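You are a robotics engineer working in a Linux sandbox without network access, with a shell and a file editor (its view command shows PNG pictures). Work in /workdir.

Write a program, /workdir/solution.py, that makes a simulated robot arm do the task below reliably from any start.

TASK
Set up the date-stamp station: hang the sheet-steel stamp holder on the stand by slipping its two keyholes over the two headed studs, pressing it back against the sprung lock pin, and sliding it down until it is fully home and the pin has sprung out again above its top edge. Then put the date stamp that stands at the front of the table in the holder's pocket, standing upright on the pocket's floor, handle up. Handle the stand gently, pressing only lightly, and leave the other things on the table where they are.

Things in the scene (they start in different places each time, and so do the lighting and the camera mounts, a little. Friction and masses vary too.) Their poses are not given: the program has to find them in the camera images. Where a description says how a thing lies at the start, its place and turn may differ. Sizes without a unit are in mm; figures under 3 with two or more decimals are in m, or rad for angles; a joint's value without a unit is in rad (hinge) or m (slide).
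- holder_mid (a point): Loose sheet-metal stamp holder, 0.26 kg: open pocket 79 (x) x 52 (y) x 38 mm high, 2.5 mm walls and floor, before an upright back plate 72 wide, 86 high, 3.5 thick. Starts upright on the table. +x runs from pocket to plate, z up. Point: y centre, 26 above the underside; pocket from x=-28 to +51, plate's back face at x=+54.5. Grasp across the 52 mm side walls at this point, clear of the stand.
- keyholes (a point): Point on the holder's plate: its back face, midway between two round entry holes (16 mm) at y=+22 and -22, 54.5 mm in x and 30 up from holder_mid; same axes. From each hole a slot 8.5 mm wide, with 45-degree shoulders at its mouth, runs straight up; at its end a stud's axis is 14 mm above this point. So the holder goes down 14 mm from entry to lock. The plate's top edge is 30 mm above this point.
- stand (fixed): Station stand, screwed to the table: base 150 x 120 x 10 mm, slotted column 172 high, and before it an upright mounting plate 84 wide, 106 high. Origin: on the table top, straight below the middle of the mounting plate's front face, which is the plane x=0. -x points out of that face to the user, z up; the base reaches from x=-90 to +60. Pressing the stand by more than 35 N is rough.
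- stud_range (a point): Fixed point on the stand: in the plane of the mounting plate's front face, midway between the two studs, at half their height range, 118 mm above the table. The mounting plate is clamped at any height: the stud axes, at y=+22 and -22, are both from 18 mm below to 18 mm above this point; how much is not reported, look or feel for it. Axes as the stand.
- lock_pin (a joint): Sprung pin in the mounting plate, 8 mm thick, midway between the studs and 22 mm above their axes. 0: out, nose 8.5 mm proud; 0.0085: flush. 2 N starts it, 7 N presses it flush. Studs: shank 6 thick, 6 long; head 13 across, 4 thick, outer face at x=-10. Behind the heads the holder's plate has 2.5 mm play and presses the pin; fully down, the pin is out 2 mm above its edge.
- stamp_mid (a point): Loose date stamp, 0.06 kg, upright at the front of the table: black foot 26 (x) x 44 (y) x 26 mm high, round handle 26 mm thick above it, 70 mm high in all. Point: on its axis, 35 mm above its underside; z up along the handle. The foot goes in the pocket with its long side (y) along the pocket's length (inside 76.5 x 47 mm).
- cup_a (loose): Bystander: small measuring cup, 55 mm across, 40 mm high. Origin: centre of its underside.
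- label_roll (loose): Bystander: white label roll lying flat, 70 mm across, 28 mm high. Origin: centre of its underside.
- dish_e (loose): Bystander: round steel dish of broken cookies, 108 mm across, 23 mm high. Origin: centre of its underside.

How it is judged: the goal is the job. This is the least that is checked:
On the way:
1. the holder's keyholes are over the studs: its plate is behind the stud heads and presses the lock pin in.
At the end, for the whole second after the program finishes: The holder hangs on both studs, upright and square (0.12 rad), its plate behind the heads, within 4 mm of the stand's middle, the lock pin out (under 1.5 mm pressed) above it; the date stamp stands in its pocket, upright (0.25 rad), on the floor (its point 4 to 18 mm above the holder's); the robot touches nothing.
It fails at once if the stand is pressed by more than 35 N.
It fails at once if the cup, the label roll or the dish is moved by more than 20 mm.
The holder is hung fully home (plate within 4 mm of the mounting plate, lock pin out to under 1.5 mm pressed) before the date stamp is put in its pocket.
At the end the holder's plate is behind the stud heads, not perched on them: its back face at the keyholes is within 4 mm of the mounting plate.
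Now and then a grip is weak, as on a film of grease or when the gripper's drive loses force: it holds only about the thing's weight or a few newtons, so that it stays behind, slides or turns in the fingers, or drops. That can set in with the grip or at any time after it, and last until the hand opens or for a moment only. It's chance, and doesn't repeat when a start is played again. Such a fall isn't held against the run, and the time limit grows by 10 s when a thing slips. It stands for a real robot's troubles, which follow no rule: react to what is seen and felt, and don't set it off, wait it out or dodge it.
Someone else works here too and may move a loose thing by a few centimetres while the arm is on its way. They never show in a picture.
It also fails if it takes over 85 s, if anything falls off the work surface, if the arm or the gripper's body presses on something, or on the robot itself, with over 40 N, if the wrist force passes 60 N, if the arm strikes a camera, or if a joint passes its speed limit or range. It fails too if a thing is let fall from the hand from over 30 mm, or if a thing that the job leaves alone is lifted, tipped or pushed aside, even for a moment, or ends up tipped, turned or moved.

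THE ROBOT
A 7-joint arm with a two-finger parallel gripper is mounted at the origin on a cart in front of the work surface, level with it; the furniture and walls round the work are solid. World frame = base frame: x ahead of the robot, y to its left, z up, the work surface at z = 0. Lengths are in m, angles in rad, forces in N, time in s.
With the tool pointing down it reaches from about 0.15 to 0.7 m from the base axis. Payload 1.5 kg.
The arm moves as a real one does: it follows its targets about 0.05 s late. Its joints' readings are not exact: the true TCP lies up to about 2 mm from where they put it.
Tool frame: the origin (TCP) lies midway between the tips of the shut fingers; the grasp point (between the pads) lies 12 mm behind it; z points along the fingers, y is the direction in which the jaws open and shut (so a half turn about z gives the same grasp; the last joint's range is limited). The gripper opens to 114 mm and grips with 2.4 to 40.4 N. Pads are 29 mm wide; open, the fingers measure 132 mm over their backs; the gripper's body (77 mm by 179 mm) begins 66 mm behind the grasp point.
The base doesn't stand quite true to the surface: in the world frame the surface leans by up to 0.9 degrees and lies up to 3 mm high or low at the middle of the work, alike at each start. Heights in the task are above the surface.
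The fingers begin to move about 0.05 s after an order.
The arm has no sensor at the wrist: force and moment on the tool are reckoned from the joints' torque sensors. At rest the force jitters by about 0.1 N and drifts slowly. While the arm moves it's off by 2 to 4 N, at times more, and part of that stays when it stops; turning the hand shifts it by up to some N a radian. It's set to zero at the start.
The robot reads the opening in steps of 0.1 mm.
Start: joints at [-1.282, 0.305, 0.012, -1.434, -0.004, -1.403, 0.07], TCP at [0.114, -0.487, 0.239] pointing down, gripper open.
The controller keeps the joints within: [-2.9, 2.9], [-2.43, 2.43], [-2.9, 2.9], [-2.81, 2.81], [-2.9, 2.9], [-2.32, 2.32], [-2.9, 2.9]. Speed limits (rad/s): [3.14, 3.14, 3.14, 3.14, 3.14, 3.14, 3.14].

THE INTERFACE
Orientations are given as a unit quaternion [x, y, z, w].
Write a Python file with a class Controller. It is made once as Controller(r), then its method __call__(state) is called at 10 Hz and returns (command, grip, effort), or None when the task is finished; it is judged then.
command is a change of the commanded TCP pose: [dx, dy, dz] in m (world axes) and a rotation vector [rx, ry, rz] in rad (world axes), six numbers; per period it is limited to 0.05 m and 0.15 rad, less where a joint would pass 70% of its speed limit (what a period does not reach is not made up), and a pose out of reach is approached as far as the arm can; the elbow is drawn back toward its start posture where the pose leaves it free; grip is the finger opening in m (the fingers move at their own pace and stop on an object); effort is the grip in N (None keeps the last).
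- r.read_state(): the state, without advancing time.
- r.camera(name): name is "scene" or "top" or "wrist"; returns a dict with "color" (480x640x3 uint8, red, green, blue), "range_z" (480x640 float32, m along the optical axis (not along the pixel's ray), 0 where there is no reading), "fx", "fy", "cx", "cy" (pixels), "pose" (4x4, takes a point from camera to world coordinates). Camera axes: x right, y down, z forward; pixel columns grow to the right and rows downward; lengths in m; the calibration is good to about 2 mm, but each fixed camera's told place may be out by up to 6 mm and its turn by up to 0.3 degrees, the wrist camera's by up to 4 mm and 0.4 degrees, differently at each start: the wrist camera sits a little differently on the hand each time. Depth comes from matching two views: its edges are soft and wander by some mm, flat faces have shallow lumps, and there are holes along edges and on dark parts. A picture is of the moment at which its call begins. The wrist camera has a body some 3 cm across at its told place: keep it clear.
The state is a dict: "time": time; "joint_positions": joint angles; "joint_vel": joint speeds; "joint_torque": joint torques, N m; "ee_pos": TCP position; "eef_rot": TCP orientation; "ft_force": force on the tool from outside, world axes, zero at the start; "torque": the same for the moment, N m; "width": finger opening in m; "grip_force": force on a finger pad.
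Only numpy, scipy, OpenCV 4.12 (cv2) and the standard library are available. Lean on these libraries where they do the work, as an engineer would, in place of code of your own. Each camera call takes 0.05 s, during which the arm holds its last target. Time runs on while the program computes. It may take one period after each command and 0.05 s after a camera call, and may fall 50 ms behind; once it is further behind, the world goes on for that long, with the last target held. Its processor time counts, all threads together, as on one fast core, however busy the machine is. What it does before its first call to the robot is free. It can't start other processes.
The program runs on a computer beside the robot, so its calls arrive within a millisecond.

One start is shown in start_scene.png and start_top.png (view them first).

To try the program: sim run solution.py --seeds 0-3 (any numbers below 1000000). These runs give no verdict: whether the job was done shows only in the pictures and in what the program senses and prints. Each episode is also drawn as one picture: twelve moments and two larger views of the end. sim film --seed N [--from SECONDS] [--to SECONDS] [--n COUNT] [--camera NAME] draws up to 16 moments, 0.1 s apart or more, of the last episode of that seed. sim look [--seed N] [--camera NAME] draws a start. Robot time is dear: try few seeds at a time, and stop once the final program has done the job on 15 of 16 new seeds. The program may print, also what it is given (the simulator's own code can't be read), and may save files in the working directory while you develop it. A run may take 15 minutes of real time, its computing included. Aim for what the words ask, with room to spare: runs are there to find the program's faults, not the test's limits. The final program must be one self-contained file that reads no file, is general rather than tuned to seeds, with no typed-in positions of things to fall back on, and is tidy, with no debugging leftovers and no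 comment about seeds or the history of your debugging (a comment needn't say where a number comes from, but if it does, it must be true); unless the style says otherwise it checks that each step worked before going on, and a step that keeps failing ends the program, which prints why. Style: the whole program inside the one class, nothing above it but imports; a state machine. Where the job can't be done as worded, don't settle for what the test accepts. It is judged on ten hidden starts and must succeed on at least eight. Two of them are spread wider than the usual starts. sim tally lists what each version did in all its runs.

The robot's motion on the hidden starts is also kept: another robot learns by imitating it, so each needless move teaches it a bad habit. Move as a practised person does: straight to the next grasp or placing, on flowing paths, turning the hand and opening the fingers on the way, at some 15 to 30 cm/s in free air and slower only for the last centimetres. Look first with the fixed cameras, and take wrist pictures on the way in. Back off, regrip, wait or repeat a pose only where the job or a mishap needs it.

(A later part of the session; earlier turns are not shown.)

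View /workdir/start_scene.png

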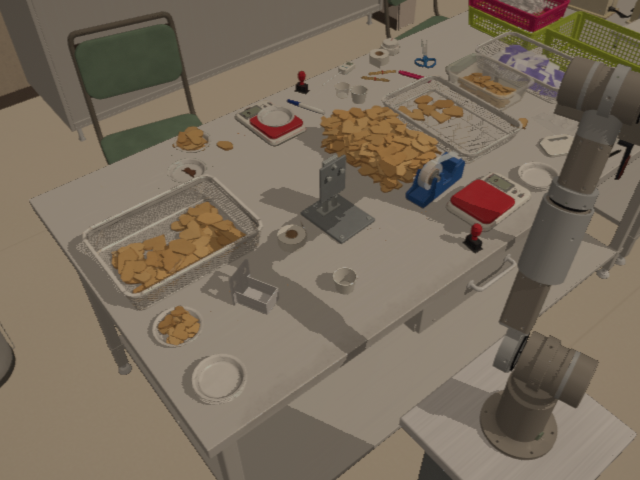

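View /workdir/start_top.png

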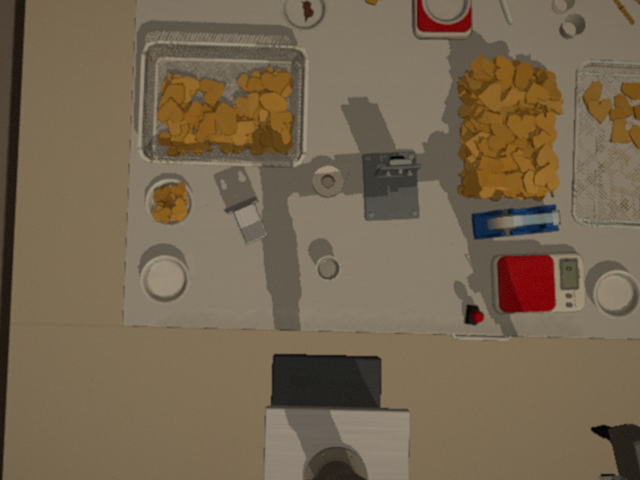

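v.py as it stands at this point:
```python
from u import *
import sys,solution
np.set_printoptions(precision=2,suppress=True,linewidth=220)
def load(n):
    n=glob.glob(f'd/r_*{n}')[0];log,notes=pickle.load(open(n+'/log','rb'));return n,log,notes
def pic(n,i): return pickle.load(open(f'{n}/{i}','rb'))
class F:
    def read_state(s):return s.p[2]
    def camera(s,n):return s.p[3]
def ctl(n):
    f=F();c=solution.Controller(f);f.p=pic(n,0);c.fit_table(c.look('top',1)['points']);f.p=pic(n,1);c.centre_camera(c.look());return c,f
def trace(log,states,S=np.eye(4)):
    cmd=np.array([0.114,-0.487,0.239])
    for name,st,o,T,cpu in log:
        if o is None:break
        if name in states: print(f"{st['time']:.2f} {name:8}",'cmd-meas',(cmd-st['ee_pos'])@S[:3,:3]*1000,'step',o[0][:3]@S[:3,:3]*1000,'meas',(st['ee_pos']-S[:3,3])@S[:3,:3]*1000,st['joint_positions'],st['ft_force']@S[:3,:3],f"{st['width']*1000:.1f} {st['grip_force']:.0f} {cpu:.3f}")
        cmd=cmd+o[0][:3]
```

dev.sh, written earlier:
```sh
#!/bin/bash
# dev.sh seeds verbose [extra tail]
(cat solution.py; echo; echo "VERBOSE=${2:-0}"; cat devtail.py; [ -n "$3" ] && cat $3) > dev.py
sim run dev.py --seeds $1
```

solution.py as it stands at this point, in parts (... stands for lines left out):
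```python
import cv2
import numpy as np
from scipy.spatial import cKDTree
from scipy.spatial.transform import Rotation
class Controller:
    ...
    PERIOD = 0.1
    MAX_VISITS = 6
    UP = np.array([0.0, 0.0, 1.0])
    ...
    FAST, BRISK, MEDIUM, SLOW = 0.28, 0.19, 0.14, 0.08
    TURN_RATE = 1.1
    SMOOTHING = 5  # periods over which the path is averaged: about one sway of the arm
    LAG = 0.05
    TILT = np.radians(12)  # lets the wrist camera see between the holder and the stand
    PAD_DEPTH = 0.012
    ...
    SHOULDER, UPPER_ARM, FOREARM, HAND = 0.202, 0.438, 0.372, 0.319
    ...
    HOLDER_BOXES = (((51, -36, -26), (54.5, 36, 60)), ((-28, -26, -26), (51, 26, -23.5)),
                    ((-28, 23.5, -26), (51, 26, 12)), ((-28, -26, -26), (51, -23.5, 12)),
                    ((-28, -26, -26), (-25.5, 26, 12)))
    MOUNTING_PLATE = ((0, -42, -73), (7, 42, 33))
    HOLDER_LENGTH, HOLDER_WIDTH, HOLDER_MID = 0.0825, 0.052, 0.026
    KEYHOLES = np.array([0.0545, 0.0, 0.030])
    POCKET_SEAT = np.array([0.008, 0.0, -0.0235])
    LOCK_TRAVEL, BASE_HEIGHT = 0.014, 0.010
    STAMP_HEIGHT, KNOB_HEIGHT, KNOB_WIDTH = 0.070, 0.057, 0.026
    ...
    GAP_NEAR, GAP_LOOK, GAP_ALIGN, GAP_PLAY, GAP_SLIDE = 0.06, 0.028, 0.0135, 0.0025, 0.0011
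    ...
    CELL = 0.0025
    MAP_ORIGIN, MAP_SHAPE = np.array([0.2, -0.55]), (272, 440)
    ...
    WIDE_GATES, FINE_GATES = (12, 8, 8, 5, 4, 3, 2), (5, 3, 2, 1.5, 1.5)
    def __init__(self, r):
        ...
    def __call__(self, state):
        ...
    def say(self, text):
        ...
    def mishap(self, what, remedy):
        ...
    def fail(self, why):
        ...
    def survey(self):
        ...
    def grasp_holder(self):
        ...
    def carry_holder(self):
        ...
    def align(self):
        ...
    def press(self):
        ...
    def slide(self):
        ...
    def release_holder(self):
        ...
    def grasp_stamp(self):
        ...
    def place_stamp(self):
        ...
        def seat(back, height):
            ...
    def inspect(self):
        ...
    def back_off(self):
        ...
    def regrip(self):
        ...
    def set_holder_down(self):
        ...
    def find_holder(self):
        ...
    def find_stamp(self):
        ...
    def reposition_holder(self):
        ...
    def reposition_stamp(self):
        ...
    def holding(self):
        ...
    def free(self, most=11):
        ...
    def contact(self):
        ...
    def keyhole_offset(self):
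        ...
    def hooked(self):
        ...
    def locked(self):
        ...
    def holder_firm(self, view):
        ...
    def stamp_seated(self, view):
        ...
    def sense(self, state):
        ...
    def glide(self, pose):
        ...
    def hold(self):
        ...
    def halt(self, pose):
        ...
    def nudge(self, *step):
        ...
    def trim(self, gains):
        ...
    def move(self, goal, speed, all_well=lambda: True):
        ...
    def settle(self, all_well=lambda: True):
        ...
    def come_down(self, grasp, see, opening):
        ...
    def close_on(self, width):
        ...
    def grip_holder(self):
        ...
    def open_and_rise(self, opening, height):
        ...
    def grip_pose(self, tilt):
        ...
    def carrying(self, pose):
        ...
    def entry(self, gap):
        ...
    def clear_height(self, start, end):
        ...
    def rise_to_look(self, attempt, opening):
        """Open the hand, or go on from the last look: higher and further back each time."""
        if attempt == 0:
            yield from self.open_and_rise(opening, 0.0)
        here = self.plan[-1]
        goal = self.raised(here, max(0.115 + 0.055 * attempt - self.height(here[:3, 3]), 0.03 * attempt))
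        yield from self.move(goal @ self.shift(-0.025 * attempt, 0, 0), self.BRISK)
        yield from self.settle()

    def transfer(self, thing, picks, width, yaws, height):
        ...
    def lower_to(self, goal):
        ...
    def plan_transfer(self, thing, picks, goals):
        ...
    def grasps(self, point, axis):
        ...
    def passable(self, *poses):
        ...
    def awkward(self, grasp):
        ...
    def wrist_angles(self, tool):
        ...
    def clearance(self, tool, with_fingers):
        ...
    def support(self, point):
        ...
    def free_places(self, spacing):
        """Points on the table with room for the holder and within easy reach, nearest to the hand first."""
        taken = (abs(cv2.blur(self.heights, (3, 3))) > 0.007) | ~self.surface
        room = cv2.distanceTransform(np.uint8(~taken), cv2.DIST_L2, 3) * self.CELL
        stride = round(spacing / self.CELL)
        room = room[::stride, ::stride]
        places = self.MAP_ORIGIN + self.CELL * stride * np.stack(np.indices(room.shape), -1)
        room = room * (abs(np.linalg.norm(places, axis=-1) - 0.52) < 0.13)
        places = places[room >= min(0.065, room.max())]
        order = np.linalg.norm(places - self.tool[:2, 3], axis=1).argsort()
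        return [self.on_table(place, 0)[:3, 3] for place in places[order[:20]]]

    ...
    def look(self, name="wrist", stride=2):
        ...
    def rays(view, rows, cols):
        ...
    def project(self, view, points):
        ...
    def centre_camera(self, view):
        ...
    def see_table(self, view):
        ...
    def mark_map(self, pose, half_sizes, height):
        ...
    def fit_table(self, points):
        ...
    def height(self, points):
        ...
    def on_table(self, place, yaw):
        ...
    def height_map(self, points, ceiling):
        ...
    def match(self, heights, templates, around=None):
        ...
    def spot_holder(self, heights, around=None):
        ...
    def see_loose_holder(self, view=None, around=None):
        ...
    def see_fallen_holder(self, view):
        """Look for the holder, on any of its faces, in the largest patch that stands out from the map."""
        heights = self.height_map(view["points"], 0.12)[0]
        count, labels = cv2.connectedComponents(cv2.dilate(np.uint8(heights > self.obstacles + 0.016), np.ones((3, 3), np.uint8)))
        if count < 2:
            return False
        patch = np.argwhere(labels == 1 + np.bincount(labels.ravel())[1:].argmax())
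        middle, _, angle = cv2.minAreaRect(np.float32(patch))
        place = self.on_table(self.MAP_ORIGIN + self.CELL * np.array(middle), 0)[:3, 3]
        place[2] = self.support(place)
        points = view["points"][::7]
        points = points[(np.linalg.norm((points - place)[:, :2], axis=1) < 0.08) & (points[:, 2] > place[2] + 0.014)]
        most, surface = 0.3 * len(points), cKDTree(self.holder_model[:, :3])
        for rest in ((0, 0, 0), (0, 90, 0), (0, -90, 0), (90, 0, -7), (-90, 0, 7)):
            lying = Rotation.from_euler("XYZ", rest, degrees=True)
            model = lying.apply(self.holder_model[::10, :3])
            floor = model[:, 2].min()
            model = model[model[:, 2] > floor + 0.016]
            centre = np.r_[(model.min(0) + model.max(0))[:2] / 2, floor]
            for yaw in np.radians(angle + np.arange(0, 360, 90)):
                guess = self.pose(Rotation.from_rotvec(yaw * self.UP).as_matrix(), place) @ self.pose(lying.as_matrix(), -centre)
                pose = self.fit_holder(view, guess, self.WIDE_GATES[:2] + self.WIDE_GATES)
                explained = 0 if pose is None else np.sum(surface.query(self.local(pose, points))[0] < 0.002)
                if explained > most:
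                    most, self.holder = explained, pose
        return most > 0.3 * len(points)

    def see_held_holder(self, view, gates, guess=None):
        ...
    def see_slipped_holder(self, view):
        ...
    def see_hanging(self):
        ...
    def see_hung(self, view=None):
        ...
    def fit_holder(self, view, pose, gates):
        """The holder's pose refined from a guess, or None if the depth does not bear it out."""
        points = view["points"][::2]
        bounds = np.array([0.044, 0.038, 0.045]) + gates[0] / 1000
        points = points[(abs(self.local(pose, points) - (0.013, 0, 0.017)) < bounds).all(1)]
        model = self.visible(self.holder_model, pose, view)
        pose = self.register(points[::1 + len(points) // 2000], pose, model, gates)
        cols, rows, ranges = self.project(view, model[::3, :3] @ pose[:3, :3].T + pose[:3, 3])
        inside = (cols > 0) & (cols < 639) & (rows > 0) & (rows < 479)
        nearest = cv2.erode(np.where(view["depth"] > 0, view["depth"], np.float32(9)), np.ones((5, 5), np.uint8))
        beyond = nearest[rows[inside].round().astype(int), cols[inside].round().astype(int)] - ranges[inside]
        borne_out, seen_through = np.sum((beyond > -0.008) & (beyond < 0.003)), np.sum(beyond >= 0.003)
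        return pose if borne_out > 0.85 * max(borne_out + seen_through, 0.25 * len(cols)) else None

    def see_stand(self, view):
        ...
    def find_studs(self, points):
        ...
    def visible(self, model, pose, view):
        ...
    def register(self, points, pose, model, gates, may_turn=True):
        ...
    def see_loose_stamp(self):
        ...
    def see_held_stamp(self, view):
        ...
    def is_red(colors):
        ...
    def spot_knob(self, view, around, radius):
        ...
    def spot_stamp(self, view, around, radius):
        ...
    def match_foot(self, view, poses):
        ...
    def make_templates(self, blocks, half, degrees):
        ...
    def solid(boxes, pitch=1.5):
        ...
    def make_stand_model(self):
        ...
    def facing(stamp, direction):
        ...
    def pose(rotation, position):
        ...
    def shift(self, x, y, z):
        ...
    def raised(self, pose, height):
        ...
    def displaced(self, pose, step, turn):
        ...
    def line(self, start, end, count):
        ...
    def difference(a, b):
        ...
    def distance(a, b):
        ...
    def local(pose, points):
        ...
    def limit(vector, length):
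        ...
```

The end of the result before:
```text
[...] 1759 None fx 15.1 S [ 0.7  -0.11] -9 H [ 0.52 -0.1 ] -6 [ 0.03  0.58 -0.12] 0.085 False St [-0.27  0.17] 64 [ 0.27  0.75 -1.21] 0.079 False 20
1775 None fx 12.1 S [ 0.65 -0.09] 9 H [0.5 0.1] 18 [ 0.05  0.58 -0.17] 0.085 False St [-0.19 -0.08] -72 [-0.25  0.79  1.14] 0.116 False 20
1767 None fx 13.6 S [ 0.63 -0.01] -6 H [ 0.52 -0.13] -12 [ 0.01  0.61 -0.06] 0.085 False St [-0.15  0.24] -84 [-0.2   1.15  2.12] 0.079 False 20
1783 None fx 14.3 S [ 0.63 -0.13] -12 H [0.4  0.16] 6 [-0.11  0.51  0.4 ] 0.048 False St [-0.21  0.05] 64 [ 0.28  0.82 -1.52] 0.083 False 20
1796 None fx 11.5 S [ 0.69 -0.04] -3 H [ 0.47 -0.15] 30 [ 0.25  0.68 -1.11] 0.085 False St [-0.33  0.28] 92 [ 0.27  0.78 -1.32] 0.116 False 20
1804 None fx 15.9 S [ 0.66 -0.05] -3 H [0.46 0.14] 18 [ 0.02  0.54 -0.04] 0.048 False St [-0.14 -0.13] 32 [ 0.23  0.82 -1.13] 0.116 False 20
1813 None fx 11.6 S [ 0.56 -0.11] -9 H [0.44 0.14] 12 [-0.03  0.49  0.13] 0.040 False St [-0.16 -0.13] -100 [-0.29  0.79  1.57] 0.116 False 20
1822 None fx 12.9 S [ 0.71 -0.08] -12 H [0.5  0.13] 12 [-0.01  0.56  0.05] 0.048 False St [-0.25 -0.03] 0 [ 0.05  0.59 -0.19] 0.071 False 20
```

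```bash
cd /workdir; mkdir -p old; mv d/r_* old/; cat > hook.py <<'E'

Logged = Controller
class Controller(Logged):
    def __init__(s, r):
        for k in range(100):
            try: os.mkdir(f'/workdir/d/k{k}'); break
            except FileExistsError: pass
        s.fault = FAULTS[k % len(FAULTS)]; print('FAULT', s.fault); s.t0 = None; s.over = False
        super().__init__(r)
    def __call__(s, st):
        o = super().__call__(st)
        if o is None or s.over: return o
        state, delay, kind, dur = s.fault
        if s.t0 is None and s.state == state: s.t0 = st['time'] + delay
        if s.t0 is None or st['time'] < s.t0: return o
        if o[1] > 0 or st['time'] > s.t0 + dur: s.over = True; return o
        if kind == 'weak': return o[0], o[1], 2.4
        return o[0], s.held_width + 0.006, o[2]
E
cat > fault.sh <<'E'
#!/bin/bash
rm -rf d/k*; (echo; echo "FAULTS=$2"; cat hook.py) > hook_.py; ./dev.sh $1 ${3:-0} hook_.py | sed 's/(forces smoothed.*limit)//'
E
chmod +x fault.sh; ./fault.sh 8,18,5,12 "[('carry holder',.8,'weak',99),('press',0,'weak',99),('slide',.2,'weak',99),('place stamp',.9,'drop',.3)]"
```

```text
seed 8: ran (21.72 s, 0.37 s of it while the program computed)
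  peaks : {'wrist_N': 12.38, 'joint_speed': 0.43}; upsets: ['stamp_holder was moved 16 mm at 3.0 s']
  printed:
    FAULT ('place stamp', 0.9, 'drop', 0.3)
    [ 10.1 s] the holder hangs, locked
    [ 13.5 s] the stamp slipped out: find stamp
    [ 20.4 s] done: the stamp stands in the locked holder
    grasp holder@0.0, carry holder@4.7, align@6.6, press@8.1, slide@8.9, release holder@9.7, grasp stamp@10.3, place stamp@12.3, find stamp@13.5, grasp stamp@13.6, place stamp@17.6, inspect@20.0, done@20.4
    /workdir/d/r_18216_1984
seed 18: ran (43.7 s, 0.55 s of it while the program computed)
  peaks : {'wrist_N': 10.57, 'joint_speed': 0.68}; upsets: ['stamp_holder was moved 35 mm at 2.6 s']
  printed:
    FAULT ('carry holder', 0.8, 'weak', 99)
    [  5.8 s] the holder slips: set holder down
    [  6.9 s] the holder lies badly for hanging: reposition holder
    [ 16.6 s] the holder lies badly for hanging: reposition holder
    [ 35.3 s] the holder hangs, locked
    [ 42.4 s] done: the stamp stands in the locked holder
    grasp holder@0.0, carry holder@4.4, set holder down@5.8, find holder@6.2, reposition holder@6.9, find holder@15.8, reposition holder@16.6, find holder@27.4, grasp holder@27.4, carry holder@30.1, align@31.8, press@33.0, slide@34.0, release holder@34.9, grasp stamp@35.5, place stamp@38.3, inspect@42.0, done@42.4
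    /workdir/d/r_18250_1988
seed 5: ran (17.22 s, 0.23 s of it while the program computed)
  peaks : {'wrist_N': 8.3, 'joint_speed': 0.53}
  printed:
    FAULT ('slide', 0.2, 'weak', 99)
    [ 10.5 s] the holder hangs, locked
    [ 15.9 s] done: the stamp stands in the locked holder
    grasp holder@0.0, carry holder@4.7, align@6.7, press@8.6, slide@9.3, release holder@10.1, grasp stamp@10.7, place stamp@12.7, inspect@15.5, done@15.9
    /workdir/d/r_18163_1987
seed 12: ran (12.37 s, 1.02 s of it while the program computed)
  peaks : {'wrist_N': 5.48, 'joint_speed': 0.51}
  printed:
    FAULT ('press', 0, 'weak', 99)
    [  6.4 s] the holder slips: back off
    [ 10.6 s] stopped: the holder is lost
    grasp holder@0.0, carry holder@3.9, align@4.7, press@6.3, back off@6.4, set holder down@7.3, find holder@7.8, failed@10.6
    /workdir/d/r_18133_1991
seed 5 drawn, picture: /workdir/pics/film_33_5.png
seed 8 drawn, picture: /workdir/pics/film_33_8.png
seed 12 drawn, picture: /workdir/pics/film_33_12.png
seed 18 drawn, picture: /workdir/pics/film_33_18.png
4 run
```

```bash
cd /workdir; sim film --seed 18 --from 5 --to 28 --n 16; sim film --seed 12 --from 6.2 --to 9 --n 16 --camera wrist; sim film --seed 8 --from 13 --to 17.5 --n 8; cat > sheet.py <<'E'
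from v import *
n,log,notes=load(sys.argv[1]);ims=[]
for i in range(len(glob.glob(n+'/*'))-1):
    p=pic(n,i)
    if float(sys.argv[2])<=p[2]['time']<=float(sys.argv[3]):
        im=cv2.resize(bgr(p[3]),(400,300));cv2.putText(im,f"{i} {p[0]} {p[2]['time']:.2f} w{p[2]['width']*1000:.0f}",(5,20),0,.6,(0,255,0),2);ims.append(im)
while len(ims)%5:ims.append(ims[0]*0)
cv2.imwrite('m.png',np.vstack([np.hstack(ims[i:i+5]) for i in range(0,len(ims),5)]))
E
python3 sheet.py 1991 6 12; ls -t pics | head -3
```

```text
picture: /workdir/pics/part_0_18.png
picture: /workdir/pics/part_1_12.png
picture: /workdir/pics/part_2_8.png
part_2_8.png
part_1_12.png
part_0_18.png
```

View /workdir/pics/part_0_18.png

View /workdir/m.png

View /workdir/pics/part_2_8.png

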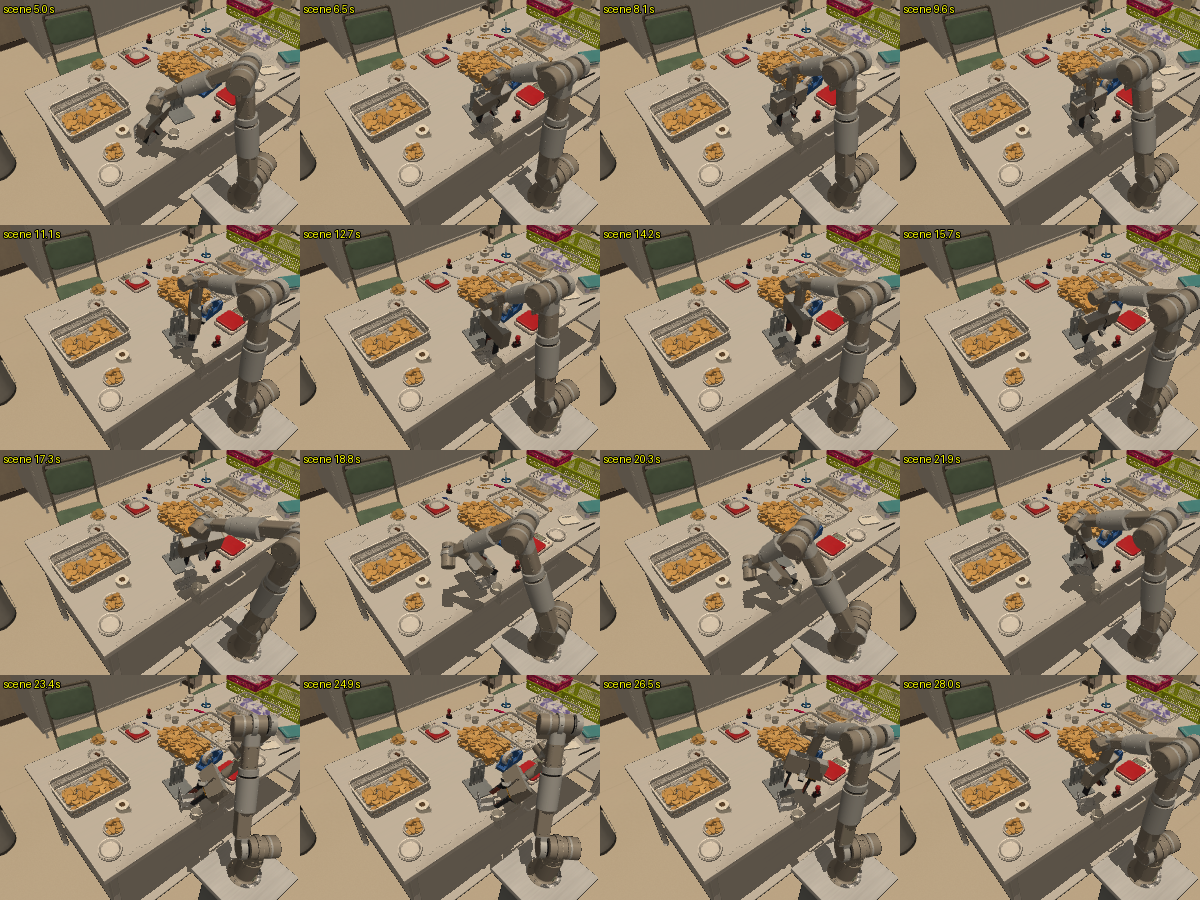

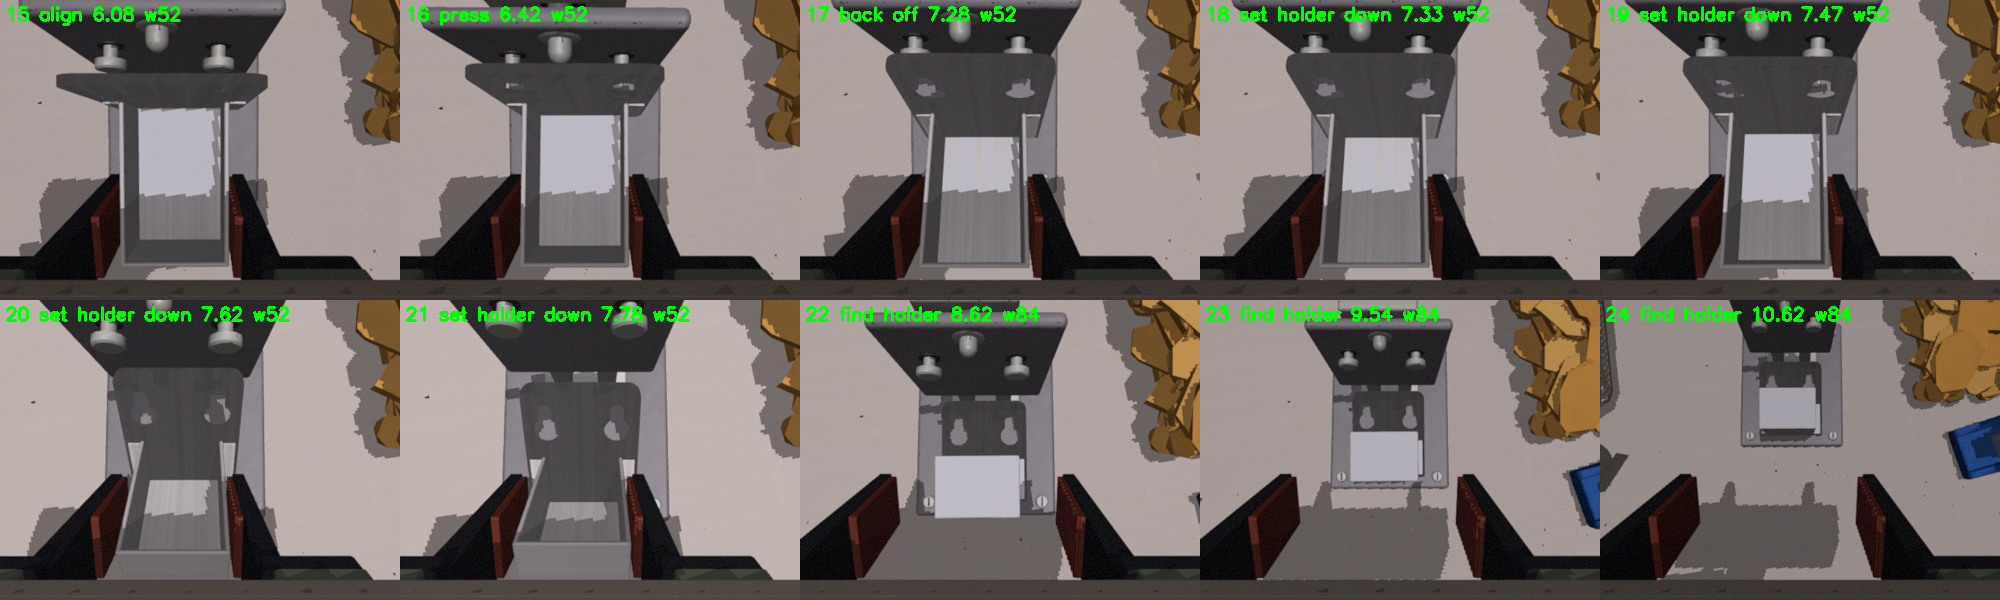

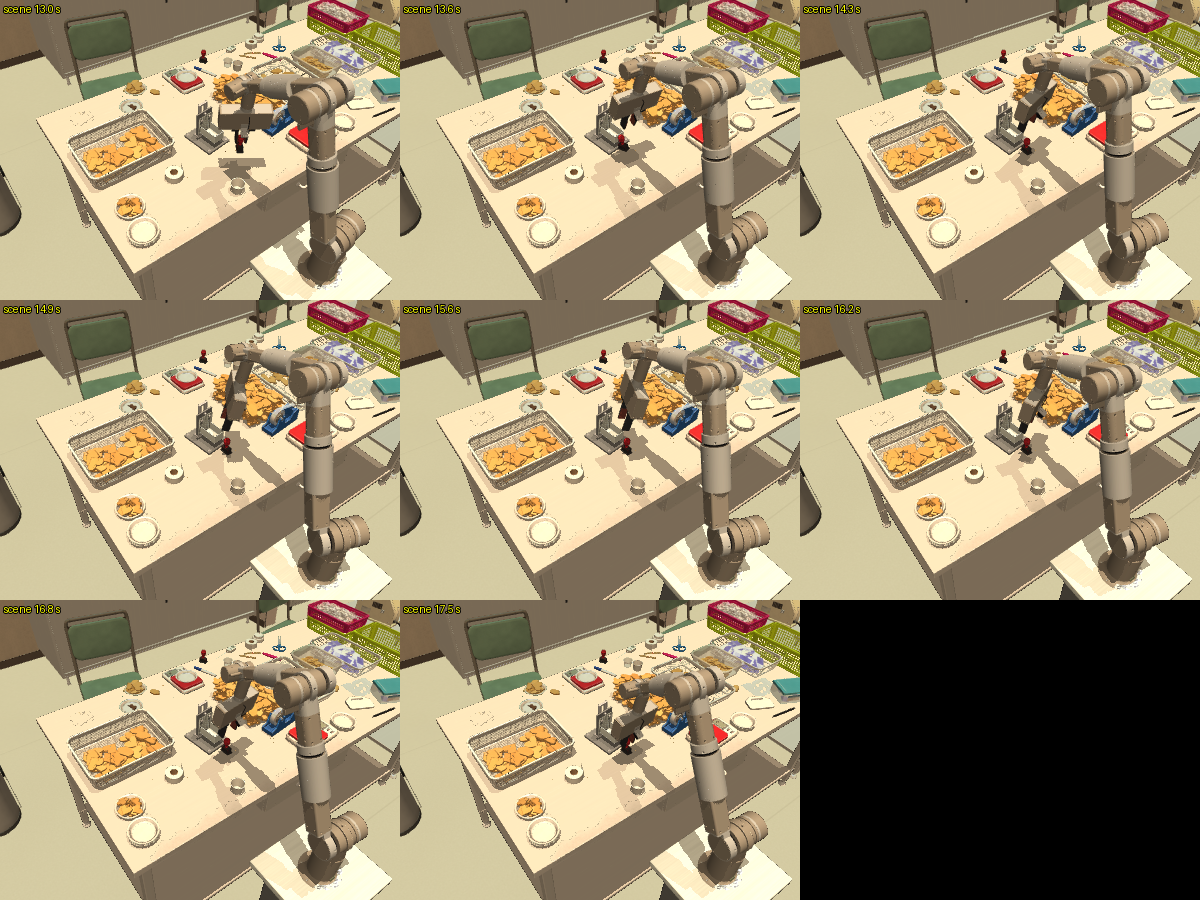

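```bash
cd /workdir; cat > t2.py <<'E'
from v import *
import time
def setup(r):
    n,log,notes=load(r);f=F();c=solution.Controller(f);f.p=pic(n,0);c.centre_camera(c.look());f.p=pic(n,1);c.see_table(c.look('top',1))
    f.p=pic(n,3);c.see_loose_holder()
    if notes:c.stand=notes[-1][2]
    return n,log,notes,c,f
if __name__=='__main__':
  n,log,notes,c,f=setup('1991')
  src=open('solution.py').read()
  of=c.fit_holder
  def fh(v,p,g):
    o=of(v,p,g);print('   ',p[:3,3]*1000,p[:3,0],p[:3,2],None if o is None else o[:3,3]*1000);return o
  c.fit_holder=fh
  for i in(22,23):
    f.p=pic(n,i);v=c.look();print(i,c.see_fallen_holder(v))
    h=c.height_map(v['points'],.12)[0]
    cv2.imwrite('m.png',cv2.resize(np.hstack([(x[130:240,120:240]*1500).clip(0,255) for x in(h,c.obstacles,c.heights)]),None,fx=5,fy=5,interpolation=0))
E
OMP_NUM_THREADS=1 python3 t2.py; python3 sheet.py 1988 5.5 28
```

View /workdir/m.png

```text
    [ 626.03 -115.06   39.44] [0.16 0.99 0.  ] [0. 0. 1.] None
    [ 641.28 -104.17   39.44] [-0.99  0.16  0.  ] [0. 0. 1.] None
    [630.39 -88.92  39.44] [-0.16 -0.99  0.  ] [0. 0. 1.] None
    [615.14 -99.81  39.44] [ 0.99 -0.16  0.  ] [0. 0. 1.] None
    [629.36 -95.09  67.94] [ 0.  0. -1.] [0.16 0.99 0.  ] None
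    [ 621.3  -100.84   67.94] [-0.  0. -1.] [-0.99  0.16  0.  ] None
    [ 627.06 -108.9    67.94] [-0. -0. -1.] [-0.16 -0.99  0.  ] None
    [ 635.11 -103.14   67.94] [ 0. -0. -1.] [ 0.99 -0.16  0.  ] [ 635.09 -103.15   68.63]
    [631.   -85.22  41.44] [0. 0. 1.] [-0.16 -0.99  0.  ] None
    [611.44 -99.2   41.44] [-0.  0.  1.] [ 0.99 -0.16  0.  ] None
    [ 625.41 -118.76   41.44] [-0. -0.  1.] [0.16 0.99 0.  ] None
    [ 644.98 -104.79   41.44] [ 0. -0.  1.] [-0.99  0.16  0.  ] None
    [ 609.18 -112.76   55.7 ] [ 0.16  0.98 -0.12] [ 0.99 -0.16  0.  ] None
    [ 638.98 -121.02   55.7 ] [-0.98  0.16 -0.12] [0.16 0.99 0.  ] None
    [647.24 -91.22  55.7 ] [-0.16 -0.98 -0.12] [-0.99  0.16  0.  ] None
    [617.44 -82.96  55.7 ] [ 0.98 -0.16 -0.12] [-0.16 -0.99  0.  ] None
    [ 642.72 -118.35   55.7 ] [ 0.16  0.98 -0.12] [-0.99  0.16  0.  ] None
    [644.57 -87.49  55.7 ] [-0.98  0.16 -0.12] [-0.16 -0.99  0.  ] None
    [613.7  -85.63  55.7 ] [-0.16 -0.98 -0.12] [ 0.99 -0.16  0.  ] None
    [ 611.85 -116.5    55.7 ] [ 0.98 -0.16 -0.12] [0.16 0.99 0.  ] None
22 False
    [ 638.87 -115.54   39.36] [0.16 0.99 0.  ] [0. 0. 1.] None
    [ 654.12 -104.64   39.36] [-0.99  0.16  0.  ] [0. 0. 1.] None
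    [643.23 -89.4   39.36] [-0.16 -0.99  0.  ] [0. 0. 1.] None
    [ 627.98 -100.29   39.36] [ 0.99 -0.16  0.  ] [0. 0. 1.] None
    [642.2  -95.56  67.86] [ 0.  0. -1.] [0.16 0.99 0.  ] None
    [ 634.14 -101.32   67.86] [-0.  0. -1.] [-0.99  0.16  0.  ] None
    [ 639.9  -109.37   67.86] [-0. -0. -1.] [-0.16 -0.99  0.  ] None
    [ 647.95 -103.62   67.86] [ 0. -0. -1.] [ 0.99 -0.16  0.  ] [ 637.07 -102.47   68.65]
    [643.84 -85.7   41.36] [0. 0. 1.] [-0.16 -0.99  0.  ] None
    [624.28 -99.67  41.36] [-0.  0.  1.] [ 0.99 -0.16  0.  ] None
    [ 638.25 -119.23   41.36] [-0. -0.  1.] [0.16 0.99 0.  ] None
    [ 657.82 -105.26   41.36] [ 0. -0.  1.] [-0.99  0.16  0.  ] None
    [ 622.02 -113.24   55.62] [ 0.16  0.98 -0.12] [ 0.99 -0.16  0.  ] None
    [ 651.82 -121.5    55.62] [-0.98  0.16 -0.12] [0.16 0.99 0.  ] None
    [660.08 -91.7   55.62] [-0.16 -0.98 -0.12] [-0.99  0.16  0.  ] None
    [630.28 -83.44  55.62] [ 0.98 -0.16 -0.12] [-0.16 -0.99  0.  ] None
    [ 655.56 -118.83   55.62] [ 0.16  0.98 -0.12] [-0.99  0.16  0.  ] None
    [657.41 -87.96  55.62] [-0.98  0.16 -0.12] [-0.16 -0.99  0.  ] None
    [626.54 -86.11  55.62] [-0.16 -0.98 -0.12] [ 0.99 -0.16  0.  ] None
    [ 624.69 -116.97   55.62] [ 0.98 -0.16 -0.12] [0.16 0.99 0.  ] None
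23 False
[ WARN:0@1.642] global loadsave.cpp:1063 imwrite_ Unsupported depth image for selected encoder is fallbacked to CV_8U.
```

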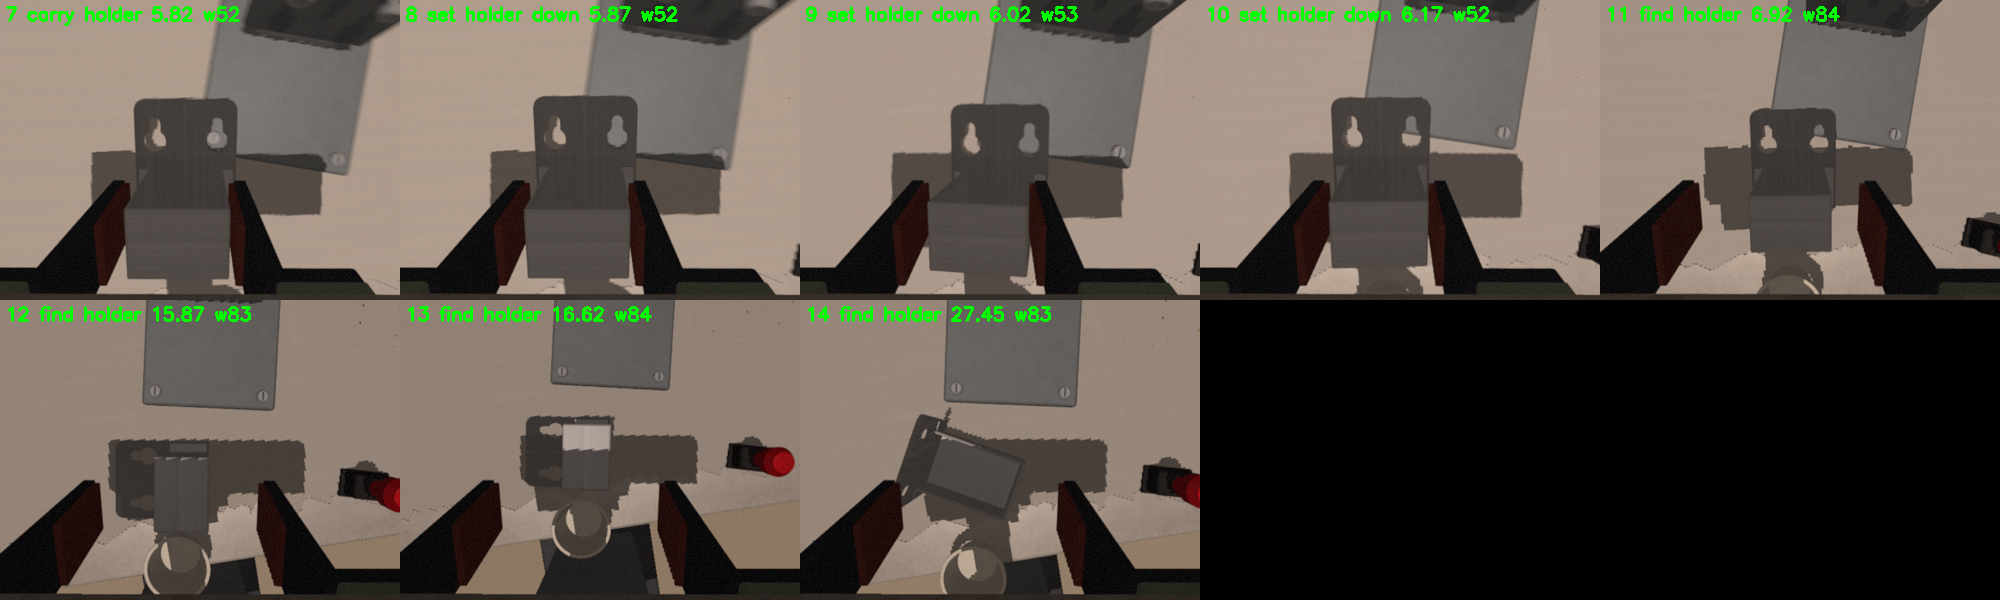

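```bash
cd /workdir; cat > ed.py <<'E'
s=open('solution.py').read()
def rep(a,b,n=1):
    global s
    assert s.count(a)==n,(a,s.count(a)); s=s.replace(a,b)
def between(a,b,new):
    global s
    i=s.index(a);j=s.index(b,i);s=s[:i]+new+s[j:]
def save(): open('solution.py','w').write(s)
E
python3 - <<'E'
from ed import *
rep("most, surface = 0.3 * len(points), cKDTree(self.holder_model[:, :3])","surface, most, found = cKDTree(self.holder_model[:, :3]), 40, False")
rep("most, self.holder = explained, pose\n        return most > 0.3 * len(points)","self.holder, most, found = pose, explained, True\n        return found")
rep("max(borne_out + seen_through, 0.25 * len(cols))","max(borne_out + seen_through, 0.2 * len(cols))")
rep("room >= min(0.065, room.max())","room >= min(0.078, room.max() - 0.008)")
rep("self.height(here[:3, 3]), 0.03 * attempt))","self.height(here[:3, 3]), 0.02))")
save()
E
./fault.sh 12,7,16,9,14,15,17,19 "[('press',0,'weak',99),('press',.45,'weak',99),('place stamp',1.0,'drop',.3),('carry holder',1.0,'drop',.3),('place stamp',1.15,'drop',.3),('slide',.3,'drop',.15),('place stamp',.8,'drop',.3),('slide',0,'weak',99)]"
```

```text
seed 12: ran (25.11 s, 0.21 s of it while the program computed)
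  peaks : {'wrist_N': 9.62, 'joint_speed': 0.52}
  printed:
    FAULT ('press', 0.45, 'weak', 99)
    [  7.4 s] the holder slips: back off
    [ 17.0 s] the holder hangs, locked
    [ 23.8 s] done: the stamp stands in the locked holder
    grasp holder@0.0, carry holder@3.9, align@4.7, press@6.7, back off@7.4, set holder down@8.2, find holder@9.0, grasp holder@10.0, carry holder@11.8, align@12.3, press@14.7, slide@15.7, release holder@16.6, grasp stamp@17.2, place stamp@19.8, inspect@23.4, done@23.8
    /workdir/d/r_18499_2179
seed 7: ran (33.77 s, 0.47 s of it while the program computed)
  peaks : {'wrist_N': 9.47, 'joint_speed': 0.66}
  printed:
    FAULT ('place stamp', 1.0, 'drop', 0.3)
    [  8.6 s] the holder hangs, locked
    [ 13.1 s] the stamp slipped out: find stamp
    [ 13.7 s] the stamp lies badly for placing: reposition stamp
    [ 32.4 s] done: the stamp stands in the locked holder
    grasp holder@0.0, carry holder@3.8, align@5.0, press@6.5, slide@7.2, release holder@8.2, grasp stamp@8.8, place stamp@11.8, find stamp@13.1, reposition stamp@13.7, find stamp@25.1, grasp stamp@25.7, place stamp@28.2, inspect@31.9, done@32.4
    /workdir/d/r_18516_2178
seed 16: ran (23.96 s, 0.11 s of it while the program computed)
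  peaks : {'wrist_N': 9.52, 'joint_speed': 0.68}; upsets: ['stamp_holder was moved 20 mm at 1.6 s']
  printed:
    FAULT ('press', 0, 'weak', 99)
    [  6.8 s] the holder slips: back off
    [ 15.3 s] the holder hangs, locked
    [ 22.6 s] done: the stamp stands in the locked holder
    grasp holder@0.0, carry holder@3.5, align@4.5, press@6.7, back off@6.8, set holder down@7.7, find holder@8.3, grasp holder@9.3, carry holder@11.0, align@11.5, press@13.3, slide@14.0, release holder@14.9, grasp stamp@15.5, place stamp@18.4, inspect@22.2, done@22.6
    /workdir/d/r_18506_2182
seed 9: ran (21.85 s, 0.3 s of it while the program computed)
  peaks : {'wrist_N': 11.93, 'joint_speed': 0.43}; upsets: ['stamp_holder was moved 22 mm at 3.0 s']
  printed:
    FAULT ('carry holder', 1.0, 'drop', 0.3)
    [  5.8 s] the holder slips: set holder down
    [ 13.6 s] the holder hangs, locked
    [ 20.4 s] done: the stamp stands in the locked holder
    grasp holder@0.0, carry holder@4.7, set holder down@5.8, find holder@6.0, grasp holder@6.7, carry holder@8.5, align@9.8, press@11.5, slide@12.2, release holder@13.2, grasp stamp@13.8, place stamp@16.4, inspect@20.1, done@20.4
    /workdir/d/r_18547_2181
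seed 14: ran (62.06 s, 0.51 s of it while the program computed)
  peaks : {'wrist_N': 33.48, 'joint_speed': 0.52}
  printed:
    FAULT ('place stamp', 1.15, 'drop', 0.3)
    [  9.4 s] the holder hangs, locked
    [ 13.7 s] the stamp slipped out: find stamp
    [ 14.3 s] the stamp lies badly for placing: reposition stamp
    [ 22.2 s] the stamp lies badly for placing: reposition stamp
    [ 31.9 s] the stamp lies badly for placing: reposition stamp
    [ 41.2 s] the stamp lies badly for placing: reposition stamp
    [ 51.0 s] the stamp lies badly for placing: reposition stamp
    [ 60.7 s] stopped: 'grasp stamp' keeps failing
    grasp holder@0.0, carry holder@4.5, align@5.9, press@7.3, slide@8.2, release holder@8.9, grasp stamp@9.5, place stamp@12.3, find stamp@13.7, reposition stamp@14.3, find stamp@21.6, reposition stamp@22.2, find stamp@31.3, reposition stamp@31.9, find stamp@40.6, reposition stamp@41.2, find stamp@50.4, reposition stamp@51.0, find stamp@60.1, grasp stamp@60.7
    /workdir/d/r_18690_2210
seed 15: ran (17.65 s, 0.15 s of it while the program computed)
  peaks : {'wrist_N': 8.39, 'joint_speed': 0.51}
  printed:
    FAULT ('slide', 0.3, 'drop', 0.15)
    [  8.8 s] the holder slips: regrip
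    [  9.6 s] the holder hangs, locked
    [ 16.3 s] done: the stamp stands in the locked holder
    grasp holder@0.0, carry holder@4.4, align@6.0, press@7.4, slide@8.2, regrip@8.8, release holder@9.1, grasp stamp@9.7, place stamp@12.4, inspect@15.9, done@16.3
    /workdir/d/r_18639_2218
seed 17: ran (53.87 s, 0.32 s of it while the program computed)
  peaks : {'wrist_N': 32.49, 'joint_speed': 0.63}
  printed:
    FAULT ('place stamp', 0.8, 'drop', 0.3)
    [  9.5 s] the holder hangs, locked
    [ 13.3 s] the stamp slipped out: find stamp
    [ 13.9 s] the stamp lies badly for placing: reposition stamp
    [ 23.9 s] the stamp lies badly for placing: reposition stamp
    [ 29.7 s] the stamp lies badly for placing: reposition stamp
    [ 38.4 s] the stamp lies badly for placing: reposition stamp
    [ 44.3 s] the stamp lies badly for placing: reposition stamp
    [ 52.5 s] stopped: 'grasp stamp' keeps failing
    grasp holder@0.0, carry holder@4.3, align@5.5, press@7.5, slide@8.2, release holder@9.1, grasp stamp@9.7, place stamp@12.3, find stamp@13.3, reposition stamp@13.9, find stamp@23.3, reposition stamp@23.9, find stamp@29.1, reposition stamp@29.7, find stamp@37.8, reposition stamp@38.4, find stamp@43.7, reposition stamp@44.3, find stamp@51.9, grasp stamp@52.5
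    /workdir/d/r_18692_2226
seed 19: ran (23.52 s, 0.28 s of it while the program computed)
  peaks : {'wrist_N': 9.1, 'joint_speed': 0.48}
  printed:
    FAULT ('slide', 0, 'weak', 99)
    [  8.5 s] the holder slips: back off
    [ 16.7 s] the holder hangs, locked
    [ 22.2 s] done: the stamp stands in the locked holder
    grasp holder@0.0, carry holder@4.4, align@5.7, press@7.7, slide@8.4, back off@8.5, set holder down@9.3, find holder@9.9, grasp holder@10.9, carry holder@12.6, align@13.1, press@14.6, slide@15.4, release holder@16.3, grasp stamp@16.9, place stamp@18.9, inspect@21.8, done@22.2
    /workdir/d/r_18713_2234
seed 7 drawn, picture: /workdir/pics/film_41_7.png
seed 9 drawn, picture: /workdir/pics/film_41_9.png
seed 12 drawn, picture: /workdir/pics/film_41_12.png
seed 14 drawn, picture: /workdir/pics/film_41_14.png
seed 15 drawn, picture: /workdir/pics/film_41_15.png
seed 16 drawn, picture: /workdir/pics/film_41_16.png
seed 17 drawn, picture: /workdir/pics/film_41_17.png
seed 19 drawn, picture: /workdir/pics/film_41_19.png
8 run
```

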